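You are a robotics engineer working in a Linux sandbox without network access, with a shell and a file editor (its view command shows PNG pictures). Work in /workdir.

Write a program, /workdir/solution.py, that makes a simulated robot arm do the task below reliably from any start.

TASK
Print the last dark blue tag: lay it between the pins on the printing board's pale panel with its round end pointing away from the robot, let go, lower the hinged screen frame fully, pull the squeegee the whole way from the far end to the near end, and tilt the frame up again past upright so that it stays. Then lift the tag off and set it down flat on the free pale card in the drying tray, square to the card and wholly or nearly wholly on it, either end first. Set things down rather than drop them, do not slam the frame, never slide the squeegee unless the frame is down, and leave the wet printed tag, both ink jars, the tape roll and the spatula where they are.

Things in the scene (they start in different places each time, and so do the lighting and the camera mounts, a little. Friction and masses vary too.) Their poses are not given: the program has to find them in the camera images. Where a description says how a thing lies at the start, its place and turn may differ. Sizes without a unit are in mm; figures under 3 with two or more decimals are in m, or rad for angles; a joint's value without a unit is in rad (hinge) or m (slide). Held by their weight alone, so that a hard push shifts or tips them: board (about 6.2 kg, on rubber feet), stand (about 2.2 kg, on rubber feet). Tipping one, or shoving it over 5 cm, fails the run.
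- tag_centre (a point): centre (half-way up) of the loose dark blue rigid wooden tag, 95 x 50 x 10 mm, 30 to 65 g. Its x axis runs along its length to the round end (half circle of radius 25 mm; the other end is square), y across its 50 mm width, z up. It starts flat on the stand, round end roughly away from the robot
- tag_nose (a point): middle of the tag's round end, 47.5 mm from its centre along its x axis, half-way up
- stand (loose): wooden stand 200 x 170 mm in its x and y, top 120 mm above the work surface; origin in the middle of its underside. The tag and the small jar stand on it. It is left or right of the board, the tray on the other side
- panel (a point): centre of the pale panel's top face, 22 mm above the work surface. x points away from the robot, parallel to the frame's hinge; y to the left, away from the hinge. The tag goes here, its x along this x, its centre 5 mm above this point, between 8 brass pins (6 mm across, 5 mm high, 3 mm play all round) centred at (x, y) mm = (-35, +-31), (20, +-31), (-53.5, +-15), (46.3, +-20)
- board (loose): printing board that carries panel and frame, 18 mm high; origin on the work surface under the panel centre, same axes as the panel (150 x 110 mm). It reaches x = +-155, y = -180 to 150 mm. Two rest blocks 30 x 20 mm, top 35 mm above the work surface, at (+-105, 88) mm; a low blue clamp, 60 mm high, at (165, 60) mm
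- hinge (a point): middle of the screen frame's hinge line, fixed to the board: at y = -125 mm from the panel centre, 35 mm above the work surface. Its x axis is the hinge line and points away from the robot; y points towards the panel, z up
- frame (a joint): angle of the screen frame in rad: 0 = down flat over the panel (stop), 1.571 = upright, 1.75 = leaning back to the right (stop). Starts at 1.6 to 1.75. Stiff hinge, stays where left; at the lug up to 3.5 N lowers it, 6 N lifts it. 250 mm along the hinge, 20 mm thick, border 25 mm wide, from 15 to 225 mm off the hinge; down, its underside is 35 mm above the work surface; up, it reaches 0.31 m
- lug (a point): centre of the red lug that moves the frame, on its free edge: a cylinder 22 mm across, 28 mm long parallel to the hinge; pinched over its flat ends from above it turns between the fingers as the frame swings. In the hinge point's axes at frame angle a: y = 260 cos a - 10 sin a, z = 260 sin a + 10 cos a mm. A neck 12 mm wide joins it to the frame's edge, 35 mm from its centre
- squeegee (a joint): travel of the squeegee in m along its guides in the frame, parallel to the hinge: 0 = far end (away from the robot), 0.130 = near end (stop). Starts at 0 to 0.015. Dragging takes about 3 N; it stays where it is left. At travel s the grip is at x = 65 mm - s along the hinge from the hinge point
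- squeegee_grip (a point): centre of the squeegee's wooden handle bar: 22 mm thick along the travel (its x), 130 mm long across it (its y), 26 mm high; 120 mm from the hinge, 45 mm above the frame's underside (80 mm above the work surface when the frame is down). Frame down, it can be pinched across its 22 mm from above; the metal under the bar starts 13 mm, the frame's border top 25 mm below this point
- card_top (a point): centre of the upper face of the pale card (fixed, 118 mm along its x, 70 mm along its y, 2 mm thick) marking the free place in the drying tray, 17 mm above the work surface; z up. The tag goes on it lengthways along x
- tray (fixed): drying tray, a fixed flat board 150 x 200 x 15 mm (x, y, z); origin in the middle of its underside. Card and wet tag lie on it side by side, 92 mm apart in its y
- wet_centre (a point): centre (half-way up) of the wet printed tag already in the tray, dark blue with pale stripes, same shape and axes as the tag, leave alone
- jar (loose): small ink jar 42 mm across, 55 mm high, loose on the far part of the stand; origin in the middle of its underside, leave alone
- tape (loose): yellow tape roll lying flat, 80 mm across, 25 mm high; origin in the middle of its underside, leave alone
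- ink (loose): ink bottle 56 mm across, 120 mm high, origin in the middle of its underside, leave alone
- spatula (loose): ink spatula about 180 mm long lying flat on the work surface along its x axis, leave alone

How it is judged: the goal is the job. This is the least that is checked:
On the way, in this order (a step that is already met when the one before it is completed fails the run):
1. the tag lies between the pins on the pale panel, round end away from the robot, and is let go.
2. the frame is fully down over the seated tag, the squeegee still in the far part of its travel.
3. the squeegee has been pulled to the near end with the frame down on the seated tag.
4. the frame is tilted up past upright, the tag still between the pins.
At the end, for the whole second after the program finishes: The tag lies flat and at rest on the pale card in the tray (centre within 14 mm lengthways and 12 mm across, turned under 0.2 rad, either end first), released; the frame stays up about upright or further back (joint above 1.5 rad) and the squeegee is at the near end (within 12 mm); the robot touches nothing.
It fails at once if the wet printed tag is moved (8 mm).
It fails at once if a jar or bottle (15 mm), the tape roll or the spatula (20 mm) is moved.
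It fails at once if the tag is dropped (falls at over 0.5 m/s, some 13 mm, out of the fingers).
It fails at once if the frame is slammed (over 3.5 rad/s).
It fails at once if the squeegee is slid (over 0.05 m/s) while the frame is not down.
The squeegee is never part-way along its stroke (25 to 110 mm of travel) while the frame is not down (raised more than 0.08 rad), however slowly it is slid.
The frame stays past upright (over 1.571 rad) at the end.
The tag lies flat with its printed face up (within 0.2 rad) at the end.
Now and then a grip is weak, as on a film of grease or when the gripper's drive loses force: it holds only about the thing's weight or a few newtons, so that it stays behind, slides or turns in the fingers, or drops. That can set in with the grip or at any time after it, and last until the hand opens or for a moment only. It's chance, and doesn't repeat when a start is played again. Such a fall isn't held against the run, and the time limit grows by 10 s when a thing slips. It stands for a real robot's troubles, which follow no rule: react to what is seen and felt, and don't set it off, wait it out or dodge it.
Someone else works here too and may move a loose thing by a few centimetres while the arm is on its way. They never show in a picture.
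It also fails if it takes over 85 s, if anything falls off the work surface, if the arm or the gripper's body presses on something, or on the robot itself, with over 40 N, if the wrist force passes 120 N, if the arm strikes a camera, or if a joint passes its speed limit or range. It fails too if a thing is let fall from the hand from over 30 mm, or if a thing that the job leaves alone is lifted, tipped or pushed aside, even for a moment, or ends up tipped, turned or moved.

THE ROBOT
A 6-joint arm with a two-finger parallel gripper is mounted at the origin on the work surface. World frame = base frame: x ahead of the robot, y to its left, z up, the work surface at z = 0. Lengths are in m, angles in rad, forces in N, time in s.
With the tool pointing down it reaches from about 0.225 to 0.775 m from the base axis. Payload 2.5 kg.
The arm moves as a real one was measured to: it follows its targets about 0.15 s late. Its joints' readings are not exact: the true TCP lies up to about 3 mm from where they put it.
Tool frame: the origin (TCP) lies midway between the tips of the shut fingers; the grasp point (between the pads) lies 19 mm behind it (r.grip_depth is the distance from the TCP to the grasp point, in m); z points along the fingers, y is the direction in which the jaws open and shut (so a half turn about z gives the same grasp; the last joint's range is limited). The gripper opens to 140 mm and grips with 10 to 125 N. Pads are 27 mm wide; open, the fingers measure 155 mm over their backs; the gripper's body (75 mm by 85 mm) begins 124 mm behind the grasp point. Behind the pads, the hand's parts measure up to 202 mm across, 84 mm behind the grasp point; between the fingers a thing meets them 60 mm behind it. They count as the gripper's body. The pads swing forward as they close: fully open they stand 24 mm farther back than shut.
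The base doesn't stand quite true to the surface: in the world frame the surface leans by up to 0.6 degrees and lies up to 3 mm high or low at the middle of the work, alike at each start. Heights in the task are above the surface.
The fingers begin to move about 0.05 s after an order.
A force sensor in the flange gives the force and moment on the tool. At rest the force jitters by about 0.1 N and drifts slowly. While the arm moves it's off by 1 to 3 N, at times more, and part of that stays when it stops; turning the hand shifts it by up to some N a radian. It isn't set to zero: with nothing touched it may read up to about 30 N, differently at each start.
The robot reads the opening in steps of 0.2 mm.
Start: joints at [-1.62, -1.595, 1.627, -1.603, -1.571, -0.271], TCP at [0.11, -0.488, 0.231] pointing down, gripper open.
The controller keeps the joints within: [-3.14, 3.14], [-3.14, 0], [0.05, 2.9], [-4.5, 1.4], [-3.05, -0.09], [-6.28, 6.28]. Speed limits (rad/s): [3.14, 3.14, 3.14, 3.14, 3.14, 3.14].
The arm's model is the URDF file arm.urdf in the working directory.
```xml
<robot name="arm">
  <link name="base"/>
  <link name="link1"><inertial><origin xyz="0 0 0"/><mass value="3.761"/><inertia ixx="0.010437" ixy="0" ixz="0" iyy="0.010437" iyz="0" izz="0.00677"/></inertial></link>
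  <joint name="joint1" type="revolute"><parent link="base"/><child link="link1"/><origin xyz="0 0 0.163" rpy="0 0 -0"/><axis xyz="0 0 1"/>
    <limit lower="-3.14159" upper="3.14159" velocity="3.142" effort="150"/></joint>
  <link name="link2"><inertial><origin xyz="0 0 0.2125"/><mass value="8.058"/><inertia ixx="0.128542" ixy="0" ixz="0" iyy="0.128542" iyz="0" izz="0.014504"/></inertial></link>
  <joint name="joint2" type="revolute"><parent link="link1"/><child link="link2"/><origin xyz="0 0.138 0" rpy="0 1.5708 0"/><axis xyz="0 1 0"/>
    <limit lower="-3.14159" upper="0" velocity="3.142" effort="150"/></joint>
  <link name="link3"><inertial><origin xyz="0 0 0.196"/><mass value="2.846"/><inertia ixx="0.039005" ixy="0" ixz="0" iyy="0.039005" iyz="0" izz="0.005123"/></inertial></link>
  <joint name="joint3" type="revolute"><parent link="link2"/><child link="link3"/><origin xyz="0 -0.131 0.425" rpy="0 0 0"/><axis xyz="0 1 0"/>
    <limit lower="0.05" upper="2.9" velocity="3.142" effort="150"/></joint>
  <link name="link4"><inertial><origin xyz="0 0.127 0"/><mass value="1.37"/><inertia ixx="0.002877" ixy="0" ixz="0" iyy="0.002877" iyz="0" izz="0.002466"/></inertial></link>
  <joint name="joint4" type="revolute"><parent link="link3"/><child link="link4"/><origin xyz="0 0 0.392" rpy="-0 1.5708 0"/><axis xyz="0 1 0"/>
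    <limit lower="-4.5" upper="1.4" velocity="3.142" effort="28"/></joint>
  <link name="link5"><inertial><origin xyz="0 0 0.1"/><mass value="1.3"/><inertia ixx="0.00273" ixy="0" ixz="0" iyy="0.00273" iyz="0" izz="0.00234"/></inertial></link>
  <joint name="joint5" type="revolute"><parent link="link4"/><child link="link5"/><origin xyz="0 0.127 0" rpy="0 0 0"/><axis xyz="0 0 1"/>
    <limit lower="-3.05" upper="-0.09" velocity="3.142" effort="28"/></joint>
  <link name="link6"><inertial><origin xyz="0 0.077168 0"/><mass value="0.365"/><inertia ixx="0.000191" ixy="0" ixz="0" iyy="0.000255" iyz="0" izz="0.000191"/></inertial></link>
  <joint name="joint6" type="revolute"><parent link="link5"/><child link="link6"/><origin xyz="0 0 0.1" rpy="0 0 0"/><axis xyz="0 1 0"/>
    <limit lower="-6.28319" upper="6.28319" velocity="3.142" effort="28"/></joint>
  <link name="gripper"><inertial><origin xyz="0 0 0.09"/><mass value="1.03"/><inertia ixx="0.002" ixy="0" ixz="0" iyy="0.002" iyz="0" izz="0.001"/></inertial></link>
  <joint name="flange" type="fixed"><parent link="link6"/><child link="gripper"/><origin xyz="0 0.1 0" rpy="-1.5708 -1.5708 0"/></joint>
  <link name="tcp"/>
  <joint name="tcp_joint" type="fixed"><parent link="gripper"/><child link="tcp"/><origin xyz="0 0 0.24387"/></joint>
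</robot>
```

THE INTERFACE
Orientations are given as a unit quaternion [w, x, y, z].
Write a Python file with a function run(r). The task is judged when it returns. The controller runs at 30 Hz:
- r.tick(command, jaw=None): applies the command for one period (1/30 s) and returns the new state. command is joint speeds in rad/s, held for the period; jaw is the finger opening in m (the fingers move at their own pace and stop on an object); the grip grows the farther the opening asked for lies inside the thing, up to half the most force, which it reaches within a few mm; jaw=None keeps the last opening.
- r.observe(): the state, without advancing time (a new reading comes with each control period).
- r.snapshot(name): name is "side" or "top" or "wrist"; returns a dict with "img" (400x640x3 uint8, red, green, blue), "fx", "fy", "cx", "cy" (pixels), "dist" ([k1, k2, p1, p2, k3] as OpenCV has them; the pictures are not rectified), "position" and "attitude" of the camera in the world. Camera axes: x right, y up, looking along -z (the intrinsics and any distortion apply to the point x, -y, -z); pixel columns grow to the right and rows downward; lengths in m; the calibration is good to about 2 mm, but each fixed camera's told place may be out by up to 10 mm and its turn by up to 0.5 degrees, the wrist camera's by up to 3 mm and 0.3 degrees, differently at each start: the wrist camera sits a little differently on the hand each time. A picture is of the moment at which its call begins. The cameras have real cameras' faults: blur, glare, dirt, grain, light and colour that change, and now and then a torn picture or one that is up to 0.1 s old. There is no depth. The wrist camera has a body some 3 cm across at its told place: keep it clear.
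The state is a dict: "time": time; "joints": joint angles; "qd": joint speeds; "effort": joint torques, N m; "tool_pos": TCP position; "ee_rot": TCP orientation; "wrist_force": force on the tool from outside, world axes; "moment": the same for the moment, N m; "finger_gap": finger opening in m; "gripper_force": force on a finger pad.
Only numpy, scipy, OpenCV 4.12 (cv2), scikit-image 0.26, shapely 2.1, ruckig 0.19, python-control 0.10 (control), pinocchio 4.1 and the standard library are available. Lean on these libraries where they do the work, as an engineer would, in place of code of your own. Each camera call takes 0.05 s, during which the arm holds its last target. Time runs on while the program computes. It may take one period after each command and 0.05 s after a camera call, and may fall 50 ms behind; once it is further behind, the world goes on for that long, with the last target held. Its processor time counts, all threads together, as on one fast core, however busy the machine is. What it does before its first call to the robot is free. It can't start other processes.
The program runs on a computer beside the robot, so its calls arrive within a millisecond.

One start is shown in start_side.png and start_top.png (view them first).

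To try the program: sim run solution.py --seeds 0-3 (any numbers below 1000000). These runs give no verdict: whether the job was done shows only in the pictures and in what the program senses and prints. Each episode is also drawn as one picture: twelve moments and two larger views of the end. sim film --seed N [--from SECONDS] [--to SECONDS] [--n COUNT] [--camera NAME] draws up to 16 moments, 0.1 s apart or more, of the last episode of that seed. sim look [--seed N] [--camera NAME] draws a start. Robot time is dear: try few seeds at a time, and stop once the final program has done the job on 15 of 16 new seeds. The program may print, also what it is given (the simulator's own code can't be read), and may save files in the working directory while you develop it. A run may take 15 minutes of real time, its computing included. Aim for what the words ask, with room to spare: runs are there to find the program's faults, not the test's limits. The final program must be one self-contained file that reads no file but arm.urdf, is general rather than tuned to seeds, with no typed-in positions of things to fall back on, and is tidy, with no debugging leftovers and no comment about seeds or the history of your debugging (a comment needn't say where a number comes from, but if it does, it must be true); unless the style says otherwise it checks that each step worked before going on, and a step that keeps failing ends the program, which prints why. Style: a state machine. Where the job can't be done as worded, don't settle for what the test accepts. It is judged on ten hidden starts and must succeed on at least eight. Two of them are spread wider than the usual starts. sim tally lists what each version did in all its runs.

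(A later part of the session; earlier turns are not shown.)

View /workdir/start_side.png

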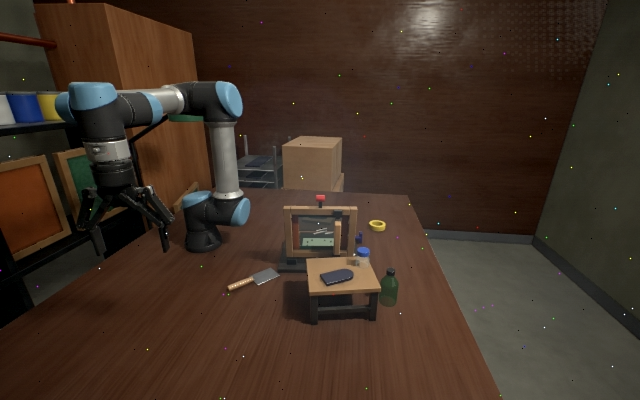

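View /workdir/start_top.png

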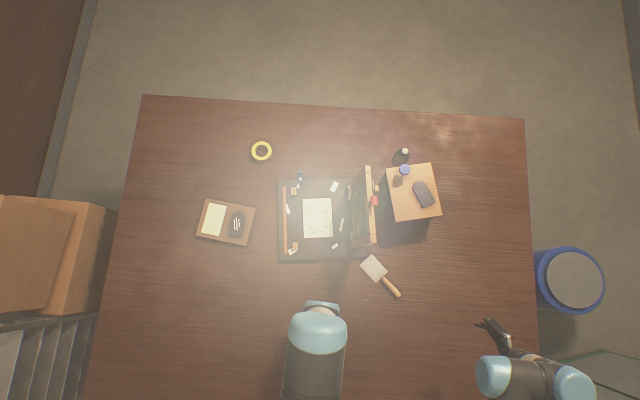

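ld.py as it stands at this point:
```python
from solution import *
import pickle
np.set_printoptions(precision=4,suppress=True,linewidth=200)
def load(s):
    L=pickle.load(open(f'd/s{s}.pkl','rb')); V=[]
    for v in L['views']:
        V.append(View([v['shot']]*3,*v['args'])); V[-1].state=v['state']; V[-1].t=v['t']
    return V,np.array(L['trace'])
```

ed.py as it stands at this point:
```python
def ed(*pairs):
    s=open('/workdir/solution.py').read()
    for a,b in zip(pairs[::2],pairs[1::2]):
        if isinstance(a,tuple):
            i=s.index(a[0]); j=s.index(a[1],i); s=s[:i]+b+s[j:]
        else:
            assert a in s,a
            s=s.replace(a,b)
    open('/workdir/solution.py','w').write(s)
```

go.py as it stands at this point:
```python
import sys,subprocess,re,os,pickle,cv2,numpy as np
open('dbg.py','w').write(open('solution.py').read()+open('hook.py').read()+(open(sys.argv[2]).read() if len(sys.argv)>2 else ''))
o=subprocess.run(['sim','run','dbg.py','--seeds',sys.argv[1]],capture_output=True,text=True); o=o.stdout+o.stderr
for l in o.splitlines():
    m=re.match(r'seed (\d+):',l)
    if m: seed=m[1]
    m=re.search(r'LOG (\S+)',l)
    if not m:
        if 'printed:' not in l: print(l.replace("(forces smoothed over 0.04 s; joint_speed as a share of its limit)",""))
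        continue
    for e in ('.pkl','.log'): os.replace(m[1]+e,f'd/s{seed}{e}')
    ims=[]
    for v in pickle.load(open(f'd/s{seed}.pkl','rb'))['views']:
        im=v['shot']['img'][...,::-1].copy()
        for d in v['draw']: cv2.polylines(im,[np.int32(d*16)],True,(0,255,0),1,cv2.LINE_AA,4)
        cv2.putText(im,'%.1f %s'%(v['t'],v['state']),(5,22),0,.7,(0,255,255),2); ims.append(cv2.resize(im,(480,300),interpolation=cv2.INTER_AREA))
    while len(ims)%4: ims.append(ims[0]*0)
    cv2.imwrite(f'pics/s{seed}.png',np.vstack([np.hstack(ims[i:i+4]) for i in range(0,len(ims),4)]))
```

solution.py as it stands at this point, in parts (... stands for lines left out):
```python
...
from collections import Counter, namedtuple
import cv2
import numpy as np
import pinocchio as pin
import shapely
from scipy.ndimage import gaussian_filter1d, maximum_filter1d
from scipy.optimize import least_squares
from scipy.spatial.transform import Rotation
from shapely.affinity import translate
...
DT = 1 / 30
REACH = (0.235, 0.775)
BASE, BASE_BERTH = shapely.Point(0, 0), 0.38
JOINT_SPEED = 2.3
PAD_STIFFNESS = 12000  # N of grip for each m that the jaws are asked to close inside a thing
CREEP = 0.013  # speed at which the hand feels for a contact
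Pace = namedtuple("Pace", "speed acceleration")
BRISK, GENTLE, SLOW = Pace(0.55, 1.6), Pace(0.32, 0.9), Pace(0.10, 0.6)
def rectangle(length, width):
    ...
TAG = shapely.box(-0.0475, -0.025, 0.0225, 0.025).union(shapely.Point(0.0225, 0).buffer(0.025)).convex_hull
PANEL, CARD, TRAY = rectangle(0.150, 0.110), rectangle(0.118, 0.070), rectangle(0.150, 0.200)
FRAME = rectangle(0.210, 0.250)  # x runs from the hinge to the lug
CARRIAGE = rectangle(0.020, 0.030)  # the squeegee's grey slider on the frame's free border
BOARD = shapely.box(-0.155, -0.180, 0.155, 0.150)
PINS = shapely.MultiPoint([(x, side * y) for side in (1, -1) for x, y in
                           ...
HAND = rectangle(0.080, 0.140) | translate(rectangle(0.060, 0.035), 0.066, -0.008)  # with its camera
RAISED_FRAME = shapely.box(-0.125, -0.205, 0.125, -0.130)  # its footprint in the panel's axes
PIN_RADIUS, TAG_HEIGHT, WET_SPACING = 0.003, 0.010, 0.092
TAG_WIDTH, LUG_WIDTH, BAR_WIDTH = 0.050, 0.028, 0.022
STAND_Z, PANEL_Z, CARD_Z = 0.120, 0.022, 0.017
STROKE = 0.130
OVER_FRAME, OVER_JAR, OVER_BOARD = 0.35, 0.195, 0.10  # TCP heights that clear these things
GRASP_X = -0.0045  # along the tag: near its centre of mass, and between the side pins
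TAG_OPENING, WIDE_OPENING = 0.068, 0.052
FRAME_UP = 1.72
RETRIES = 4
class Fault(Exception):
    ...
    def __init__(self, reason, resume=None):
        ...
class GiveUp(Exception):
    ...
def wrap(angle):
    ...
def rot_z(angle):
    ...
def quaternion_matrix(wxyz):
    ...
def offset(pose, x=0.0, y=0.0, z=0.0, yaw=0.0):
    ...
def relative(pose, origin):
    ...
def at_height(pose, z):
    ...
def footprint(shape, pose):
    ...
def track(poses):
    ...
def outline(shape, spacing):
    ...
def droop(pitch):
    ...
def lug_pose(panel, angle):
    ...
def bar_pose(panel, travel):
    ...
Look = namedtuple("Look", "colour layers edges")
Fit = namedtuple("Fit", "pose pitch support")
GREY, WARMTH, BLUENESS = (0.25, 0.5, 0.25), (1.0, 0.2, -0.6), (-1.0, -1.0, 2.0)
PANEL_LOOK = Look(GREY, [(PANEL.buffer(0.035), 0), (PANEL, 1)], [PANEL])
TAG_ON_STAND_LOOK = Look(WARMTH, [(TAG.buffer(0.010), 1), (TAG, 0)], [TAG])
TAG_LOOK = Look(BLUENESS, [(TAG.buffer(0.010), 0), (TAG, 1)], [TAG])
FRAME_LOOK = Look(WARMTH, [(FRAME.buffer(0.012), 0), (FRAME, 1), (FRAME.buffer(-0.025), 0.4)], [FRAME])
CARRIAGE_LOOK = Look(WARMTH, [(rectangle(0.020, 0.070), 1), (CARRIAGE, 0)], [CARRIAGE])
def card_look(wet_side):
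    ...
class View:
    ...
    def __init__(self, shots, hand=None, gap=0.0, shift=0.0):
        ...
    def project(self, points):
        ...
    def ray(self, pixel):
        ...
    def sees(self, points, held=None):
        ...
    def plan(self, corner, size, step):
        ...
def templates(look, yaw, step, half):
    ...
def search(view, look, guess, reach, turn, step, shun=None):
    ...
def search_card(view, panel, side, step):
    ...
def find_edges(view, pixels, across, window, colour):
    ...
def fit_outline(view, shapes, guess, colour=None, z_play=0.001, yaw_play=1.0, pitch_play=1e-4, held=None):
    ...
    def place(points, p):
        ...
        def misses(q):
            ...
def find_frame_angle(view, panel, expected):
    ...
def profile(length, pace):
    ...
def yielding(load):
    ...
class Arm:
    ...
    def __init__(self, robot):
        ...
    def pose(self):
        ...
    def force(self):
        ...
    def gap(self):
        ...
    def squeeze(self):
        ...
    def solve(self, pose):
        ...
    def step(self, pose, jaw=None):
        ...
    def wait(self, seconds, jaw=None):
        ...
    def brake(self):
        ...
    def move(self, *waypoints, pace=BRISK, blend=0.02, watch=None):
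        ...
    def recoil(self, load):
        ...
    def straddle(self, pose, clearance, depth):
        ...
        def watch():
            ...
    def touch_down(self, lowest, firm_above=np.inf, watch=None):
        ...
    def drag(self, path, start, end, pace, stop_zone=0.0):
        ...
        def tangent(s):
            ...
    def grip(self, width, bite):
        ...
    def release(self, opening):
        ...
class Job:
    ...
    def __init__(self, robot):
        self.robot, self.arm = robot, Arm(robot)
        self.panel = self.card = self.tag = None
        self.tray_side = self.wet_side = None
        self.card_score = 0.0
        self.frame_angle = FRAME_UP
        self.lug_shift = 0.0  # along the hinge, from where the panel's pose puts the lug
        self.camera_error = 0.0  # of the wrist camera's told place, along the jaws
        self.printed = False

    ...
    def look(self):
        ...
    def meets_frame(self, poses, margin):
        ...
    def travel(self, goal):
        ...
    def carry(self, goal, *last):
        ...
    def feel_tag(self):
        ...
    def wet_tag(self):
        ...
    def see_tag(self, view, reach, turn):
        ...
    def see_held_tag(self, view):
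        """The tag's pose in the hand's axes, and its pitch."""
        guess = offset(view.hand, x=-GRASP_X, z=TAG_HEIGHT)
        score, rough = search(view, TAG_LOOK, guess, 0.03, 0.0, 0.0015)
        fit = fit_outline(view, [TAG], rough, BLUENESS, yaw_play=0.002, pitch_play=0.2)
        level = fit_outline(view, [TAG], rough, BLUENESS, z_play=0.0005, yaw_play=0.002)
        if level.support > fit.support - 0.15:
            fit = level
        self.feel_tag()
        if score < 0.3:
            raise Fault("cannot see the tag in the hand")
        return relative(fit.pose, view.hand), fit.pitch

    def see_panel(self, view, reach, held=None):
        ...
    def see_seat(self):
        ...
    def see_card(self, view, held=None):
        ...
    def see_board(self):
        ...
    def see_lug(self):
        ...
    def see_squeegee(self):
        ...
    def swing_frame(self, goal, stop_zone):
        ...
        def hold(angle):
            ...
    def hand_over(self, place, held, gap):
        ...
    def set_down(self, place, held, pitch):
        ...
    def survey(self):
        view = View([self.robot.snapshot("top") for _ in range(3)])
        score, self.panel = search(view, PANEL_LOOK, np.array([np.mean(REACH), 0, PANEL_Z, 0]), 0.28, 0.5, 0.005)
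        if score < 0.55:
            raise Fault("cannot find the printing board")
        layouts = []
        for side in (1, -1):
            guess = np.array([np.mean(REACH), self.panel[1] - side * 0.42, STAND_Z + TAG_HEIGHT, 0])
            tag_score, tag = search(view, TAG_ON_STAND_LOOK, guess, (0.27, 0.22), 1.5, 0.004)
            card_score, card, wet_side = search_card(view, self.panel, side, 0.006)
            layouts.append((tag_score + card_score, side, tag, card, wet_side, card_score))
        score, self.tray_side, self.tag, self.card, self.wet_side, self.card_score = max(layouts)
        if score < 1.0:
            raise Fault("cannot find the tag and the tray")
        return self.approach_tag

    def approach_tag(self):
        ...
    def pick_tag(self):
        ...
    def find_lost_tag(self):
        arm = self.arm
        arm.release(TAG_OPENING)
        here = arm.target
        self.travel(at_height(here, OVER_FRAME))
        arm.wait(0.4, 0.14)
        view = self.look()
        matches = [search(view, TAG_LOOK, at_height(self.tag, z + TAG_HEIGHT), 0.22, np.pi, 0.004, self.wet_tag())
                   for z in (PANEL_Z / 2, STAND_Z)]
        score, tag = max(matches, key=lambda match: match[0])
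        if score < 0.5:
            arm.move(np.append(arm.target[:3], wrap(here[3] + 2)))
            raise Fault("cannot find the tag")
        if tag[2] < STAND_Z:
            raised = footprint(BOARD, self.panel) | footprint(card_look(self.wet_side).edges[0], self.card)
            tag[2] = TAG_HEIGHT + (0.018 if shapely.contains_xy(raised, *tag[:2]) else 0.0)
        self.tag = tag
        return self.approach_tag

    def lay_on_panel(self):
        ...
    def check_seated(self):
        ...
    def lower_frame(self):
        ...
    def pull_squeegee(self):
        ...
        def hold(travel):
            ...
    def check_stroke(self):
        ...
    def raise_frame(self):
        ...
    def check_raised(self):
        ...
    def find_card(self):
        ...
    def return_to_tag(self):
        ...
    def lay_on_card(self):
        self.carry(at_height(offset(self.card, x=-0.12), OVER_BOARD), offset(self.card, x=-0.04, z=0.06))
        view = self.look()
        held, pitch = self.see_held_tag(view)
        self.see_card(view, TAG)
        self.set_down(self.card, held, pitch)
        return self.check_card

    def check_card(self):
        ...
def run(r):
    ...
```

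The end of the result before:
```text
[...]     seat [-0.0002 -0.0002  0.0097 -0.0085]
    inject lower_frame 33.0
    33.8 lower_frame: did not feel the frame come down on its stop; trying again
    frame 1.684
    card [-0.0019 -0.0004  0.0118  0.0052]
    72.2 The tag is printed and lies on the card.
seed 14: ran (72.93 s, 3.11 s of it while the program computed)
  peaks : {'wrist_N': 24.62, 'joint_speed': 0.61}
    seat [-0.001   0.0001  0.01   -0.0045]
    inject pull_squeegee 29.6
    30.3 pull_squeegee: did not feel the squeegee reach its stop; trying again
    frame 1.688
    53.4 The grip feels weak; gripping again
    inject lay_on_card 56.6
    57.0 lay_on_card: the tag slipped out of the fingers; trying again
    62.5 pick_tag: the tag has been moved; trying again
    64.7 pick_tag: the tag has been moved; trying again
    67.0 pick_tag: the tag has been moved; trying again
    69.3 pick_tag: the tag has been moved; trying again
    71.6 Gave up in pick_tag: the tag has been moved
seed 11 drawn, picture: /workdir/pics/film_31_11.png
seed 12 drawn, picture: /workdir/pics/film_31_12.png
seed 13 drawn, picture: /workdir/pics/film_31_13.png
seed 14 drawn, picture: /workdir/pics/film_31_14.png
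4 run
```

```bash
cd /workdir; grep -A28 "find_lost" d/s14.log; grep -A48 "find_lost" d/s12.log; grep -A30 "find_lost" d/s11.log | grep -v search; python3 -c "
import cv2,numpy as np
a=cv2.imread('pics/s14.png');b=cv2.imread('pics/s12.png');cv2.imwrite('pics/m.png',np.vstack([a[900:1500],b[:900]]))"
```

View /workdir/pics/m.png

```text
57.0 find_lost_tag
   search ['TAG_LOOK'] 0.77 [0.3674 0.2587 0.021  0.013 ]
   search ['TAG_LOOK'] 0.78 [0.4794 0.2547 0.13   0.013 ]
59.6 approach_tag
   search ['TAG_LOOK'] 0.7 [0.4934 0.2527 0.13   0.013 ]
   fit ['TAG'] [0.492  0.2536 0.13   0.0118] pitch -0.000 sup 0.66 rel [ 0.0327 -0.0012 -0.0702 -0.0013]
61.0 pick_tag
   search ['TAG_LOOK'] 0.61 [0.506  0.2536 0.13   0.0118]
   fit ['TAG'] [0.5068 0.253  0.1297 0.0135] pitch -0.000 sup 0.84 rel [ 0.0192 -0.0008 -0.0084  0.0017]
!! pick_tag: the tag has been moved; trying again
62.5 approach_tag
   search ['TAG_LOOK'] 0.69 [0.5008 0.253  0.1297 0.0135]
   fit ['TAG'] [0.4996 0.2534 0.1296 0.0119] pitch -0.000 sup 0.66 rel [ 0.0128  0.0005 -0.0699 -0.0016]
63.5 pick_tag
   search ['TAG_LOOK'] 0.61 [0.5096 0.2534 0.1296 0.0119]
   fit ['TAG'] [0.5112 0.253  0.1293 0.0121] pitch -0.000 sup 0.80 rel [ 0.0161 -0.0005 -0.0083  0.0002]
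!! pick_tag: the tag has been moved; trying again
64.7 approach_tag
   search ['TAG_LOOK'] 0.69 [0.5032 0.253  0.1293 0.0121]
   fit ['TAG'] [0.5054 0.2535 0.1294 0.0114] pitch -0.000 sup 0.58 rel [ 0.0141  0.0006 -0.0698 -0.0007]
65.8 pick_tag
   search ['TAG_LOOK'] 0.6 [0.5114 0.2535 0.1294 0.0114]
   fit ['TAG'] [0.5116 0.253  0.1289 0.0118] pitch -0.001 sup 0.79 rel [ 0.0107 -0.0005 -0.0086  0.0003]
!! pick_tag: the tag has been moved; trying again
67.0 approach_tag
   search ['TAG_LOOK'] 0.69 [0.5016 0.253  0.1289 0.0118]
   fit ['TAG'] [0.5008 0.2535 0.1288 0.012 ] pitch -0.000 sup 0.66 rel [ 0.0091  0.0005 -0.07    0.0002]
68.1 pick_tag
   search ['TAG_LOOK'] 0.61 [0.5088 0.2535 0.1288 0.012 ]
10.3 find_lost_tag
   search ['TAG_LOOK'] 0.69 [ 0.554  -0.0031  0.021  -0.0555]
   search ['TAG_LOOK'] 0.63 [ 0.446  -0.1071  0.13    0.5913]
12.6 approach_tag
   search ['TAG_LOOK'] 0.78 [ 0.556  -0.0051  0.028  -0.0088]
   fit ['TAG'] [ 0.5552 -0.0051  0.0275 -0.0326] pitch -0.001 sup 0.94 rel [ 0.0214 -0.0019 -0.0707  0.0229]
14.4 pick_tag
   search ['TAG_LOOK'] 0.7 [ 0.5572 -0.0051  0.0275 -0.0326]
   fit ['TAG'] [ 0.5565 -0.005   0.0271 -0.0269] pitch -0.001 sup 0.69 rel [ 0.0058  0.0002 -0.0085  0.0057]
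   17.5 touch_down None gap 0.0681 sq 2.3 dF [ 8.   0.8 18.5]
   18.4 grip True gap 0.0468 sq 61.6 dF [2.2 0.9 8.4]
18.7 lay_on_panel
   search ['TAG_LOOK'] 0.71 [ 0.6045  0.0023  0.092  -0.0555]
   fit ['TAG'] [ 0.6021  0.0021  0.092  -0.0555] pitch -0.087 sup 0.97 rel [ 0.0021 -0.0003  0.01    0.    ]
   fit ['TAG'] [ 0.6033  0.0023  0.0919 -0.0555] pitch -0.000 sup 0.54 rel [ 0.0034 -0.      0.0099  0.    ]
   search ['PANEL_LOOK'] 0.73 [ 0.65   -0.005   0.022  -0.1127]
   fit ['PANEL'] [ 0.65   -0.0038  0.0219 -0.0902] pitch 0.000 sup 1.00 rel [ 0.0503 -0.0036 -0.0601 -0.0346]
   search ['TAG_LOOK'] 0.73 [ 0.6507 -0.0038  0.052  -0.0901]
   fit ['TAG'] [ 0.6498 -0.0036  0.052  -0.0901] pitch -0.091 sup 1.00 rel [ 0.0021 -0.0001  0.01   -0.    ]
   fit ['TAG'] [ 0.6508 -0.0033  0.0519 -0.0901] pitch -0.000 sup 0.70 rel [ 0.003   0.0003  0.0099 -0.    ]
   fit ['PANEL'] [ 0.6503 -0.0032  0.0223 -0.0897] pitch 0.000 sup 1.00 rel [ 0.0025  0.0004 -0.0197  0.0004]
   23.3 touch_down None gap 0.0468 sq 62.2 dF [2.6 0.7 9.1]
23.7 check_seated
   search ['PANEL_LOOK'] 0.81 [ 0.6502 -0.0034  0.0221 -0.0899]
   fit ['PANEL'] [ 0.6499 -0.0036  0.0219 -0.0898] pitch 0.000 sup 1.00 rel [ 0.0446 -0.0003 -0.0703  0.0001]
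   search ['TAG_LOOK'] 0.86 [ 0.6539 -0.0036  0.0319 -0.0898]
   fit ['TAG'] [ 0.6523 -0.0037  0.0314 -0.1054] pitch -0.000 sup 0.94 rel [ 0.047  -0.0002 -0.0607 -0.0155]
25.1 lower_frame
   fit ['PANEL'] [ 0.6512 -0.0062  0.0219 -0.0903] pitch -0.000 sup 1.00 rel [ 0.1875 -0.0764 -0.3281 -1.5705]
   lug [ 1.72    1.66    0.0047 -0.0005  0.0012]
   29.8 grip True gap 0.0264 sq 35.4 dF [10.   1.9  6.3]
   32.2 drag (np.float64(0.35615589464559255), False) gap 0.0269 sq 49.4 dF [7.1 7.8 9.5]
!! lower_frame: did not feel the frame come down on its stop; trying again
32.6 lower_frame
   lug [ 0.3562  0.37   -0.0006 -0.0004 -0.0002]
   36.8 grip True gap 0.0262 sq 33.9 dF [3.  1.4 1.9]
   38.6 drag (np.float64(0.015206474918974153), True) gap 0.0262 sq 35.2 dF [ 5.   2.6 13.8]
39.0 pull_squeegee
   search ['FRAME_LOOK'] 0.58 [ 0.6505 -0.0106  0.0549  1.481 ]
   fit ['FRAME'] [ 0.6495 -0.009   0.0529  1.481 ] pitch -0.004 sup 0.94 rel [ 0.0244 -0.02   -0.1089  0.0002]
   search ['CARRIAGE_LOOK'] 0.74 [0.7197 0.0789 0.0579 1.481 ]
   42.8 grip True gap 0.0197 sq 43.4 dF [1.9 0.4 5.5]
   45.5 drag (np.float64(0.13003223652491516), True) gap 0.0197 sq 42.7 dF [19.5  6.4 11.2]
46.0 check_stroke
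   search ['FRAME_LOOK'] 0.58 [ 0.6505 -0.0076  0.0549  1.461 ]
   fit ['FRAME'] [ 0.6494 -0.0091  0.053   1.4801] pitch -0.004 sup 0.94 rel [ 0.0244 -0.0201 -0.1089 -0.0008]
   search ['CARRIAGE_LOOK'] 0.77 [0.5928 0.0908 0.058  1.4801]
47.3 raise_frame
   49.8 grip True gap 0.0264 sq 35.9 dF [3.4 0.6 6.2]
10.6 find_lost_tag
13.1 approach_tag
   fit ['TAG'] [ 0.4373 -0.0109  0.0277 -0.0536] pitch -0.001 sup 0.65 rel [ 0.0206 -0.0019 -0.0705 -0.0351]
14.7 pick_tag
   fit ['TAG'] [ 0.4373 -0.0095  0.0273 -0.016 ] pitch -0.001 sup 0.55 rel [ 0.0044  0.0015 -0.0085  0.0375]
   17.4 touch_down None gap 0.0681 sq 2.5 dF [ 8.5  1.4 20.8]
!! The grip feels weak; gripping again
   19.2 grip True gap 0.0466 sq 61.7 dF [ 4.4  1.3 10.6]
19.6 lay_on_panel
   fit ['TAG'] [ 0.4407 -0.0065  0.0921 -0.1109] pitch 0.072 sup 0.92 rel [ 0.0006 -0.0014  0.0101  0.0001]
   fit ['TAG'] [ 0.4399 -0.0067  0.0921 -0.1109] pitch 0.000 sup 0.82 rel [-0.0001 -0.0017  0.0101  0.0001]
   fit ['PANEL'] [ 0.4982 -0.0111  0.0218 -0.1249] pitch 0.000 sup 1.00 rel [ 0.0583  0.0003 -0.0602 -0.0139]
   fit ['TAG'] [ 0.5018 -0.01    0.0477 -0.1249] pitch -0.171 sup 1.00 rel [ 0.0034 -0.0001  0.0099 -0.    ]
   fit ['TAG'] [ 0.4993 -0.0095  0.0478 -0.1248] pitch 0.000 sup 0.82 rel [0.0009 0.     0.01   0.    ]
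   fit ['PANEL'] [ 0.4995 -0.0087  0.0222 -0.1241] pitch 0.000 sup 1.00 rel [ 0.0009  0.0009 -0.0156  0.0007]
   24.1 touch_down None gap 0.0466 sq 62.9 dF [ 3.9  1.2 20. ]
24.5 check_seated
   fit ['PANEL'] [ 0.4985 -0.0092  0.022  -0.1247] pitch 0.000 sup 1.00 rel [ 0.0444 -0.0002 -0.07   -0.0002]
   fit ['TAG'] [ 0.5002 -0.0099  0.0315 -0.1245] pitch -0.000 sup 0.90 rel [ 0.0461 -0.0007 -0.0605 -0.    ]
25.9 lower_frame
   fit ['PANEL'] [ 0.5043 -0.0156  0.022  -0.1218] pitch -0.000 sup 1.00 rel [ 0.1844 -0.0813 -0.328  -1.5671]
   lug [ 1.72    1.636   0.0075 -0.0014  0.0022]
```

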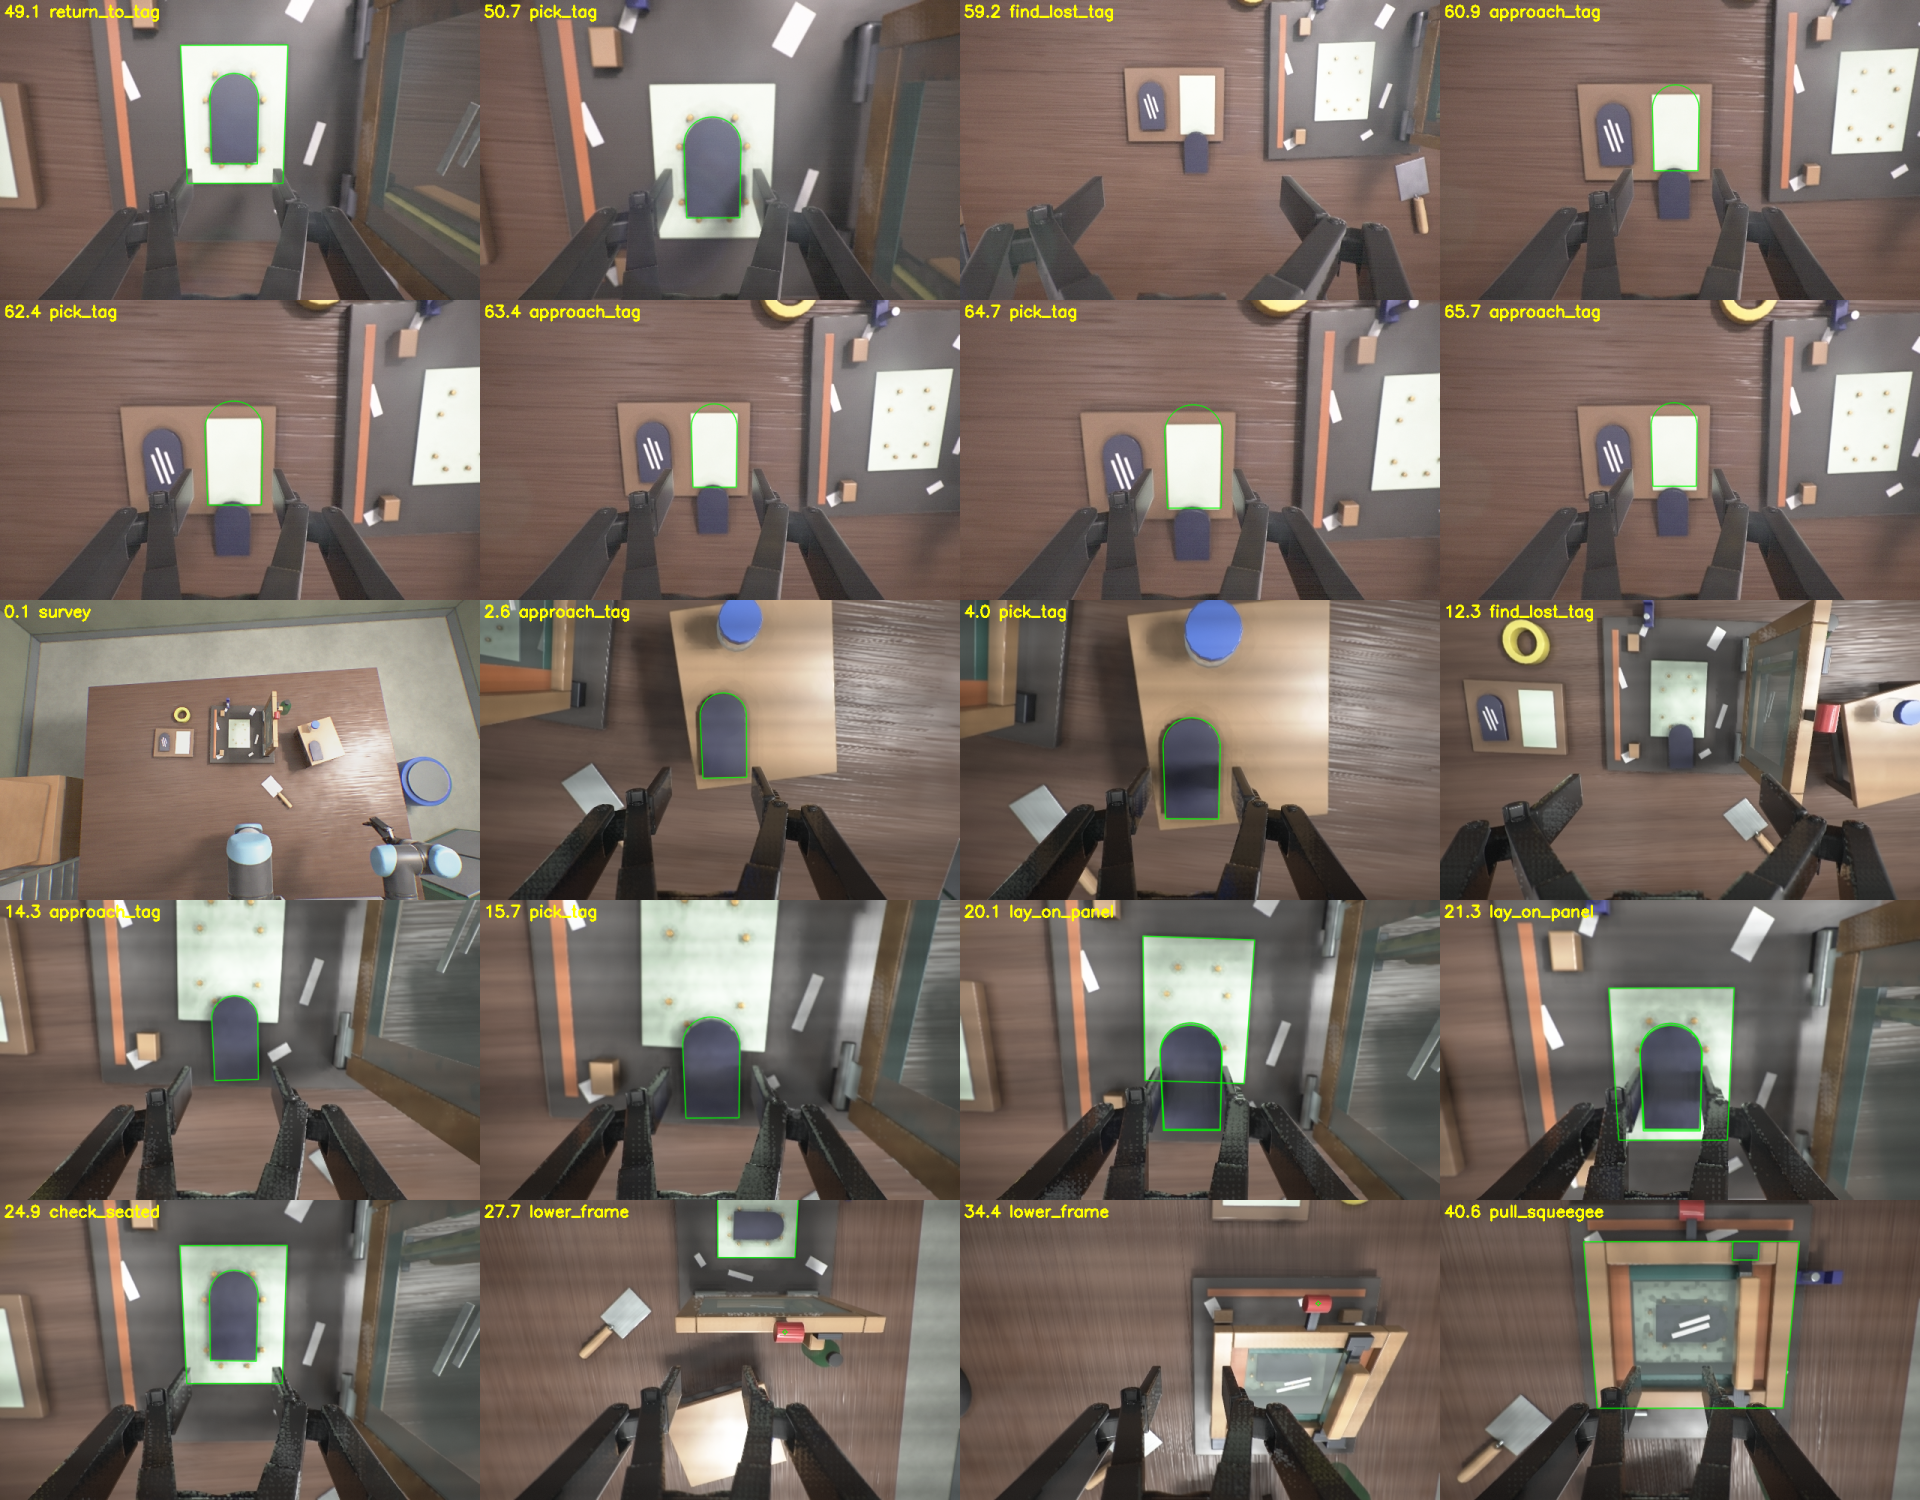

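```bash
cd /workdir; python3 - <<'E'
from ld import *
for s in (11,12):
    V,T=load(s); v=[v for v in V if v.state=='lay_on_panel'][-1]
    for zp in (.001,.004,.01):
        f=fit_outline(v,[TAG],offset(v.hand,x=.003,z=.01),BLUENESS,zp,.002,.2); print(s,zp,relative(f.pose,v.hand),np.array(f[1:]))
from ed import ed
ed(("        matches = [search(view, TAG_LOOK","        score, tag = max"),'''        places = [(at_height(self.tag, PANEL_Z), 0.22)]
        if not self.printed:
            places.append((self.tag_on_stand, 0.13))
        matches = [search(view, TAG_LOOK, place, reach, np.pi, 0.004, self.wet_tag()) for place, reach in places]
''',"self.panel = self.card = self.tag = None","self.panel = self.card = self.tag = self.tag_on_stand = None",
'''the tag and the tray")
''','''the tag and the tray")
        self.tag_on_stand = self.tag
''',"offset(self.card, x=-0.12)","offset(self.card, x=-0.135)",
"BLUENESS, yaw_play=0.002, pitch_play=0.2","BLUENESS, z_play=0.002, yaw_play=0.002, pitch_play=0.2")
E
python3 go.py 102,110,111,132,156,164,167,168
```

```text
11 0.001 [ 0.0035 -0.0002  0.0099 -0.    ] [-0.1704  1.    ]
11 0.004 [ 0.0032 -0.0001  0.0091 -0.    ] [-0.1684  1.    ]
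11 0.01 [ 0.0028 -0.0001  0.0075 -0.    ] [-0.1648  1.    ]
12 0.001 [ 0.0021 -0.0001  0.01   -0.    ] [-0.0901  1.    ]
12 0.004 [ 0.0021 -0.      0.01   -0.    ] [-0.0906  1.    ]
12 0.01 [ 0.0021 -0.      0.01   -0.    ] [-0.0897  1.    ]
seed 102: ran (69.19 s, 2.34 s of it while the program computed)
  peaks : {'wrist_N': 36.52, 'joint_speed': 0.61}; upsets: ['board was moved 26 mm at 10.3 s']
    16.0 check_seated: the tag is not between the pins; trying again
    seat [-0.0015 -0.0001  0.0096  0.0023]
    frame 1.686
    card [-0.0011  0.0001  0.0095  0.0034]
    67.8 The tag is printed and lies on the card.
seed 110: ran (58.63 s, 1.77 s of it while the program computed)
  peaks : {'wrist_N': 19.52, 'joint_speed': 0.61}
    seat [-0.0002 -0.0003  0.0097 -0.0013]
    frame 1.672
    card [-0.0005  0.0003  0.0101 -0.0024]
    57.3 The tag is printed and lies on the card.
seed 111: ran (59.01 s, 1.86 s of it while the program computed)
  peaks : {'wrist_N': 26.97, 'joint_speed': 0.65}
    seat [-0.0001 -0.0001  0.0097  0.0059]
    frame 1.686
    card [ 0.0006  0.0002  0.0114 -0.002 ]
    57.7 The tag is printed and lies on the card.
seed 132: ran (58.68 s, 1.89 s of it while the program computed)
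  peaks : {'wrist_N': 22.56, 'joint_speed': 0.62}
    seat [-0.0003  0.0001  0.0099 -0.0093]
    frame 1.704
    card [-0.0007  0.0002  0.0118 -0.0024]
    57.4 The tag is printed and lies on the card.
seed 156: ran (58.16 s, 1.81 s of it while the program computed)
  peaks : {'wrist_N': 24.38, 'joint_speed': 0.66}; upsets: ['board was moved 20 mm at 11.0 s']
    seat [-0.0004  0.0001  0.0095 -0.0003]
    frame 1.690
    card [-0.0008  0.0006  0.0123 -0.002 ]
    56.9 The tag is printed and lies on the card.
seed 164: ran (58.98 s, 1.8 s of it while the program computed)
  peaks : {'wrist_N': 21.08, 'joint_speed': 0.61}
    seat [-0.0003 -0.0002  0.0097 -0.0026]
    frame 1.688
    card [-0.0001 -0.0008  0.0117  0.0003]
    57.7 The tag is printed and lies on the card.
seed 167: ran (59.28 s, 1.82 s of it while the program computed)
  peaks : {'wrist_N': 22.98, 'joint_speed': 0.63}; upsets: ['board was moved 17 mm at 10.7 s']
    seat [ 0.0001 -0.0003  0.0097  0.0032]
    frame 1.666
    card [ 0.0004  0.0003  0.0118 -0.0007]
    58.0 The tag is printed and lies on the card.
seed 168: ran (58.32 s, 1.83 s of it while the program computed)
  peaks : {'wrist_N': 23.25, 'joint_speed': 0.66}
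    seat [-0.0004 -0.0001  0.0097 -0.0007]
    frame 1.684
    card [-0.0015  0.0001  0.0116 -0.0022]
    57.0 The tag is printed and lies on the card.
seed 102 drawn, picture: /workdir/pics/film_39_102.png
seed 110 drawn, picture: /workdir/pics/film_39_110.png
seed 111 drawn, picture: /workdir/pics/film_39_111.png
seed 132 drawn, picture: /workdir/pics/film_39_132.png
seed 156 drawn, picture: /workdir/pics/film_39_156.png
seed 164 drawn, picture: /workdir/pics/film_39_164.png
seed 167 drawn, picture: /workdir/pics/film_39_167.png
seed 168 drawn, picture: /workdir/pics/film_39_168.png
8 run
```

```bash
cd /workdir; sed -n 1,48p d/s102.log; python3 -c "
from ld import *
V,T=load(102); print(T[(T[:,0]>8)&(T[:,0]<14.8)][::6,[0,7,8]].T)
import cv2;cv2.imwrite('pics/m.png',cv2.imread('pics/s102.png')[:600])"; for k in "fit \['FRAME" "fit \['PANEL" "fit \['CARD"; do echo $k; grep -h "$k" d/s*.log | grep -o "sup [0-9.]*" | sort | head -5|xargs; done;  grep -h CARRIAGE d/s*.log | cut -c1-35| sort | head -3; grep -h "drag.*True" d/s1??.log | sort -k3 | cut -c1-100
```

View /workdir/pics/m.png

```text
0.0 survey
0.6 approach_tag
   search ['TAG_LOOK'] 0.88 [ 0.547   0.364   0.13   -1.0312]
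   fit ['TAG'] [ 0.547   0.3634  0.1296 -1.0516] pitch -0.001 sup 0.98 rel [ 0.0236 -0.0068 -0.0706 -0.0204]
4.6 pick_tag
   search ['TAG_LOOK'] 0.84 [ 0.549   0.3614  0.1296 -1.0516]
   fit ['TAG'] [ 0.5476  0.3626  0.1292 -1.0541] pitch -0.001 sup 1.00 rel [ 0.0055  0.0001 -0.0085 -0.0025]
   7.5 touch_down None gap 0.0681 sq 0.9 dF [ 2.4  1.6 11.6]
   8.4 grip True gap 0.0464 sq 61.6 dF [2.6 1.2 7.6]
8.7 lay_on_panel
   search ['TAG_LOOK'] 0.56 [ 0.521  -0.0722  0.0921  0.0556]
   fit ['TAG'] [ 0.5201 -0.0726  0.0914  0.0556] pitch -0.004 sup 1.00 rel [ 0.0051 -0.0004  0.0093  0.    ]
   fit ['TAG'] [ 0.5204 -0.0726  0.092   0.0556] pitch -0.000 sup 1.00 rel [ 0.0053 -0.0004  0.0099  0.    ]
   search ['PANEL_LOOK'] 0.55 [ 0.5675 -0.065   0.022   0.0841]
   fit ['PANEL'] [ 0.5638 -0.0662  0.0219  0.065 ] pitch 0.000 sup 0.79 rel [ 0.049   0.0035 -0.0602  0.0095]
   search ['TAG_LOOK'] 0.62 [ 0.5643 -0.0658  0.0479  0.065 ]
   fit ['TAG'] [ 0.5631 -0.0657  0.0474  0.065 ] pitch -0.024 sup 0.95 rel [ 0.0048  0.      0.0094 -0.0001]
   fit ['TAG'] [ 0.5635 -0.0657  0.0478  0.065 ] pitch -0.000 sup 0.95 rel [ 0.0053  0.      0.0099 -0.0001]
   fit ['PANEL'] [ 0.5618 -0.0651  0.0218  0.0579] pitch -0.000 sup 0.66 rel [ 0.0036  0.0008 -0.0161 -0.0072]
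   14.3 touch_down None gap 0.0464 sq 62.6 dF [ 4.3  1.  24.5]
14.7 check_seated
   search ['PANEL_LOOK'] 0.74 [ 0.5278 -0.0679  0.0218  0.0614]
   fit ['PANEL'] [ 0.5274 -0.0679  0.0217  0.0616] pitch -0.000 sup 0.95 rel [ 0.0094 -0.0002 -0.0701  0.0001]
   search ['TAG_LOOK'] 0.74 [ 0.5594 -0.0659  0.0317  0.0616]
   fit ['TAG'] [ 0.5615 -0.0659  0.0313  0.0662] pitch -0.001 sup 0.81 rel [ 0.0436 -0.0004 -0.0605  0.0047]
!! check_seated: the tag is not between the pins; trying again
16.0 pick_tag
   search ['TAG_LOOK'] 0.7 [ 0.5635 -0.0639  0.0313  0.109 ]
   fit ['TAG'] [ 0.5623 -0.0654  0.0307  0.0661] pitch -0.002 sup 0.72 rel [ 0.0054  0.0004 -0.0087 -0.0001]
   19.2 touch_down None gap 0.0681 sq 2.6 dF [ 7.3  1.8 20.1]
   20.4 grip True gap 0.0464 sq 62.6 dF [12.9 73.6 48.7]
20.7 lay_on_panel
   search ['TAG_LOOK'] 0.51 [ 0.4869 -0.0704  0.0918  0.0616]
   fit ['TAG'] [ 0.4866 -0.0703  0.091   0.0615] pitch -0.051 sup 0.98 rel [ 0.0042  0.0001  0.0092 -0.    ]
   fit ['TAG'] [ 0.4873 -0.0703  0.0917  0.0615] pitch -0.000 sup 0.93 rel [ 0.0049  0.      0.0099 -0.    ]
   search ['PANEL_LOOK'] 0.72 [ 0.5274 -0.0679  0.0217  0.0616]
   fit ['PANEL'] [ 0.5267 -0.0688  0.0218  0.0615] pitch 0.000 sup 1.00 rel [ 0.0443 -0.0008 -0.0599 -0.0001]
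   search ['TAG_LOOK'] 0.51 [ 0.5262 -0.0688  0.048   0.0615]
   fit ['TAG'] [ 0.5259 -0.0687  0.0473  0.0615] pitch -0.066 sup 0.95 rel [ 0.0042  0.0001  0.0093 -0.    ]
   fit ['TAG'] [ 0.5268 -0.0688  0.0478  0.0615] pitch -0.000 sup 0.86 rel [ 0.0051 -0.      0.0099 -0.    ]
   fit ['PANEL'] [ 0.5276 -0.0682  0.0217  0.0603] pitch 0.000 sup 1.00 rel [ 0.006   0.0005 -0.0162 -0.0012]
   24.7 touch_down None gap 0.0464 sq 62.2 dF [1.1 0.9 7.7]
25.1 check_seated
   search ['PANEL_LOOK'] 0.75 [ 0.5272 -0.0685  0.0218  0.0609]
   fit ['PANEL'] [ 0.5268 -0.0687  0.0214  0.0609] pitch -0.000 sup 1.00 rel [ 0.0445 -0.0002 -0.0704  0.0001]
   search ['TAG_LOOK'] 0.84 [ 0.5268 -0.0687  0.0314  0.0609]
   fit ['TAG'] [ 0.5253 -0.0689  0.031   0.0632] pitch -0.001 sup 0.83 rel [ 0.043  -0.0003 -0.0608  0.0023]
26.5 lower_frame
[[ 8.0333  8.2333  8.4333  8.6333  8.8333  9.0333  9.2333  9.4333  9.6333  9.8333 10.0333 10.2333 10.4333 10.6333 10.8333 11.0333 11.2333 11.4333 11.6333 12.1167 12.3167 12.5167 12.7167 13.1167
  13.3167 13.5167 13.7167 13.9167 14.1167 14.3167 14.5167 14.7167]
 [ 0.0508  0.0464  0.0464  0.0464  0.0464  0.0464  0.0464  0.0464  0.0464  0.0464  0.0464  0.0464  0.0464  0.0464  0.0464  0.0464  0.0464  0.0464  0.0464  0.0464  0.0464  0.0464  0.0464  0.0464
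   0.0464  0.0464  0.0464  0.0464  0.0464  0.0464  0.0517  0.0681]
 [ 0.004  61.4712 61.687  61.9136 61.9141 61.9197 61.9212 61.9197 61.9173 61.9144 61.9125 61.9132 61.9159 61.9169 61.9211 61.9247 61.9236 61.9264 61.9282 61.9301 61.9328 61.9292 61.9292 61.9294
  61.929  61.9296 61.9292 61.9302 62.8813 62.571   0.      0.    ]]
fit \['FRAME
sup 0.88 sup 0.89 sup 0.89 sup 0.89 sup 0.90
fit \['PANEL
sup 0.66 sup 0.79 sup 0.95 sup 1.00 sup 1.00
fit \['CARD
sup 0.43 sup 0.51 sup 0.53 sup 0.55 sup 0.58
   search ['CARRIAGE_LOOK'] 0.5 [0.
   search ['CARRIAGE_LOOK'] 0.58 [0
   search ['CARRIAGE_LOOK'] 0.61 [0
   25.4 drag (np.float64(-0.001535014416358984), True) gap 0.0264 sq 38.2 dF [ 7.9  7.5 14.4]
   25.1 drag (np.float64(-0.009541558958164765), True) gap 0.0264 sq 41.5 dF [ 6.8  7.3 22.4]
   35.3 drag (np.float64(-0.009742400272948312), True) gap 0.0264 sq 40.7 dF [ 4.5  9.4 19.3]
   25.2 drag (np.float64(-0.009811482760595097), True) gap 0.0264 sq 41.3 dF [ 7.7  9.5 19.9]
   24.7 drag (np.float64(-0.012576345698683442), True) gap 0.0264 sq 42.0 dF [ 8.8  9.2 25.1]
   25.0 drag (np.float64(-0.012858952340812198), True) gap 0.0264 sq 41.3 dF [13.   8.7 20.5]
   25.8 drag (np.float64(-0.01742988101177901), True) gap 0.0264 sq 41.8 dF [ 6.1 10.8 17.8]
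   25.4 drag (np.float64(-0.02233890910706573), True) gap 0.0264 sq 43.3 dF [ 7.6 11.7 22.6]
   32.4 drag (np.float64(0.12804350288689395), True) gap 0.0197 sq 43.2 dF [14.1  5.7 10.3]
   31.9 drag (np.float64(0.1285816477101209), True) gap 0.0197 sq 43.9 dF [16.9  4.9 13.6]
   31.4 drag (np.float64(0.1287046605158203), True) gap 0.0197 sq 43.4 dF [12.9  5.3 11.8]
   31.9 drag (np.float64(0.12889451670012753), True) gap 0.0197 sq 43.1 dF [15.8  5.  11.5]
   32.0 drag (np.float64(0.12927127566367475), True) gap 0.0197 sq 43.6 dF [19.8  5.4 15.4]
   32.1 drag (np.float64(0.12933307264156882), True) gap 0.0197 sq 42.8 dF [17.3  6.3 13.5]
   32.4 drag (np.float64(0.13080839108016076), True) gap 0.0197 sq 43.1 dF [16.9  6.1 11.6]
   42.3 drag (np.float64(0.13100146411088281), True) gap 0.0197 sq 43.2 dF [19.5  6.2 12.3]
   39.1 drag (np.float64(1.72), True) gap 0.0262 sq 36.0 dF [ 8.6  8.7 13.8]
   39.4 drag (np.float64(1.72), True) gap 0.0262 sq 36.0 dF [10.4  9.4 13.1]
   39.6 drag (np.float64(1.72), True) gap 0.0262 sq 36.1 dF [10.2  8.4 13.6]
   39.6 drag (np.float64(1.72), True) gap 0.0262 sq 36.1 dF [10.9  7.  14.2]
   38.6 drag (np.float64(1.72), True) gap 0.0262 sq 36.3 dF [ 9.   7.5 12.5]
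   49.5 drag (np.float64(1.72), True) gap 0.0262 sq 36.4 dF [ 9.1  7.3 14. ]
   39.2 drag (np.float64(1.72), True) gap 0.0264 sq 36.7 dF [10.3  7.1 12.8]
   39.2 drag (np.float64(1.72), True) gap 0.0264 sq 36.7 dF [10.4  7.2 14. ]
```

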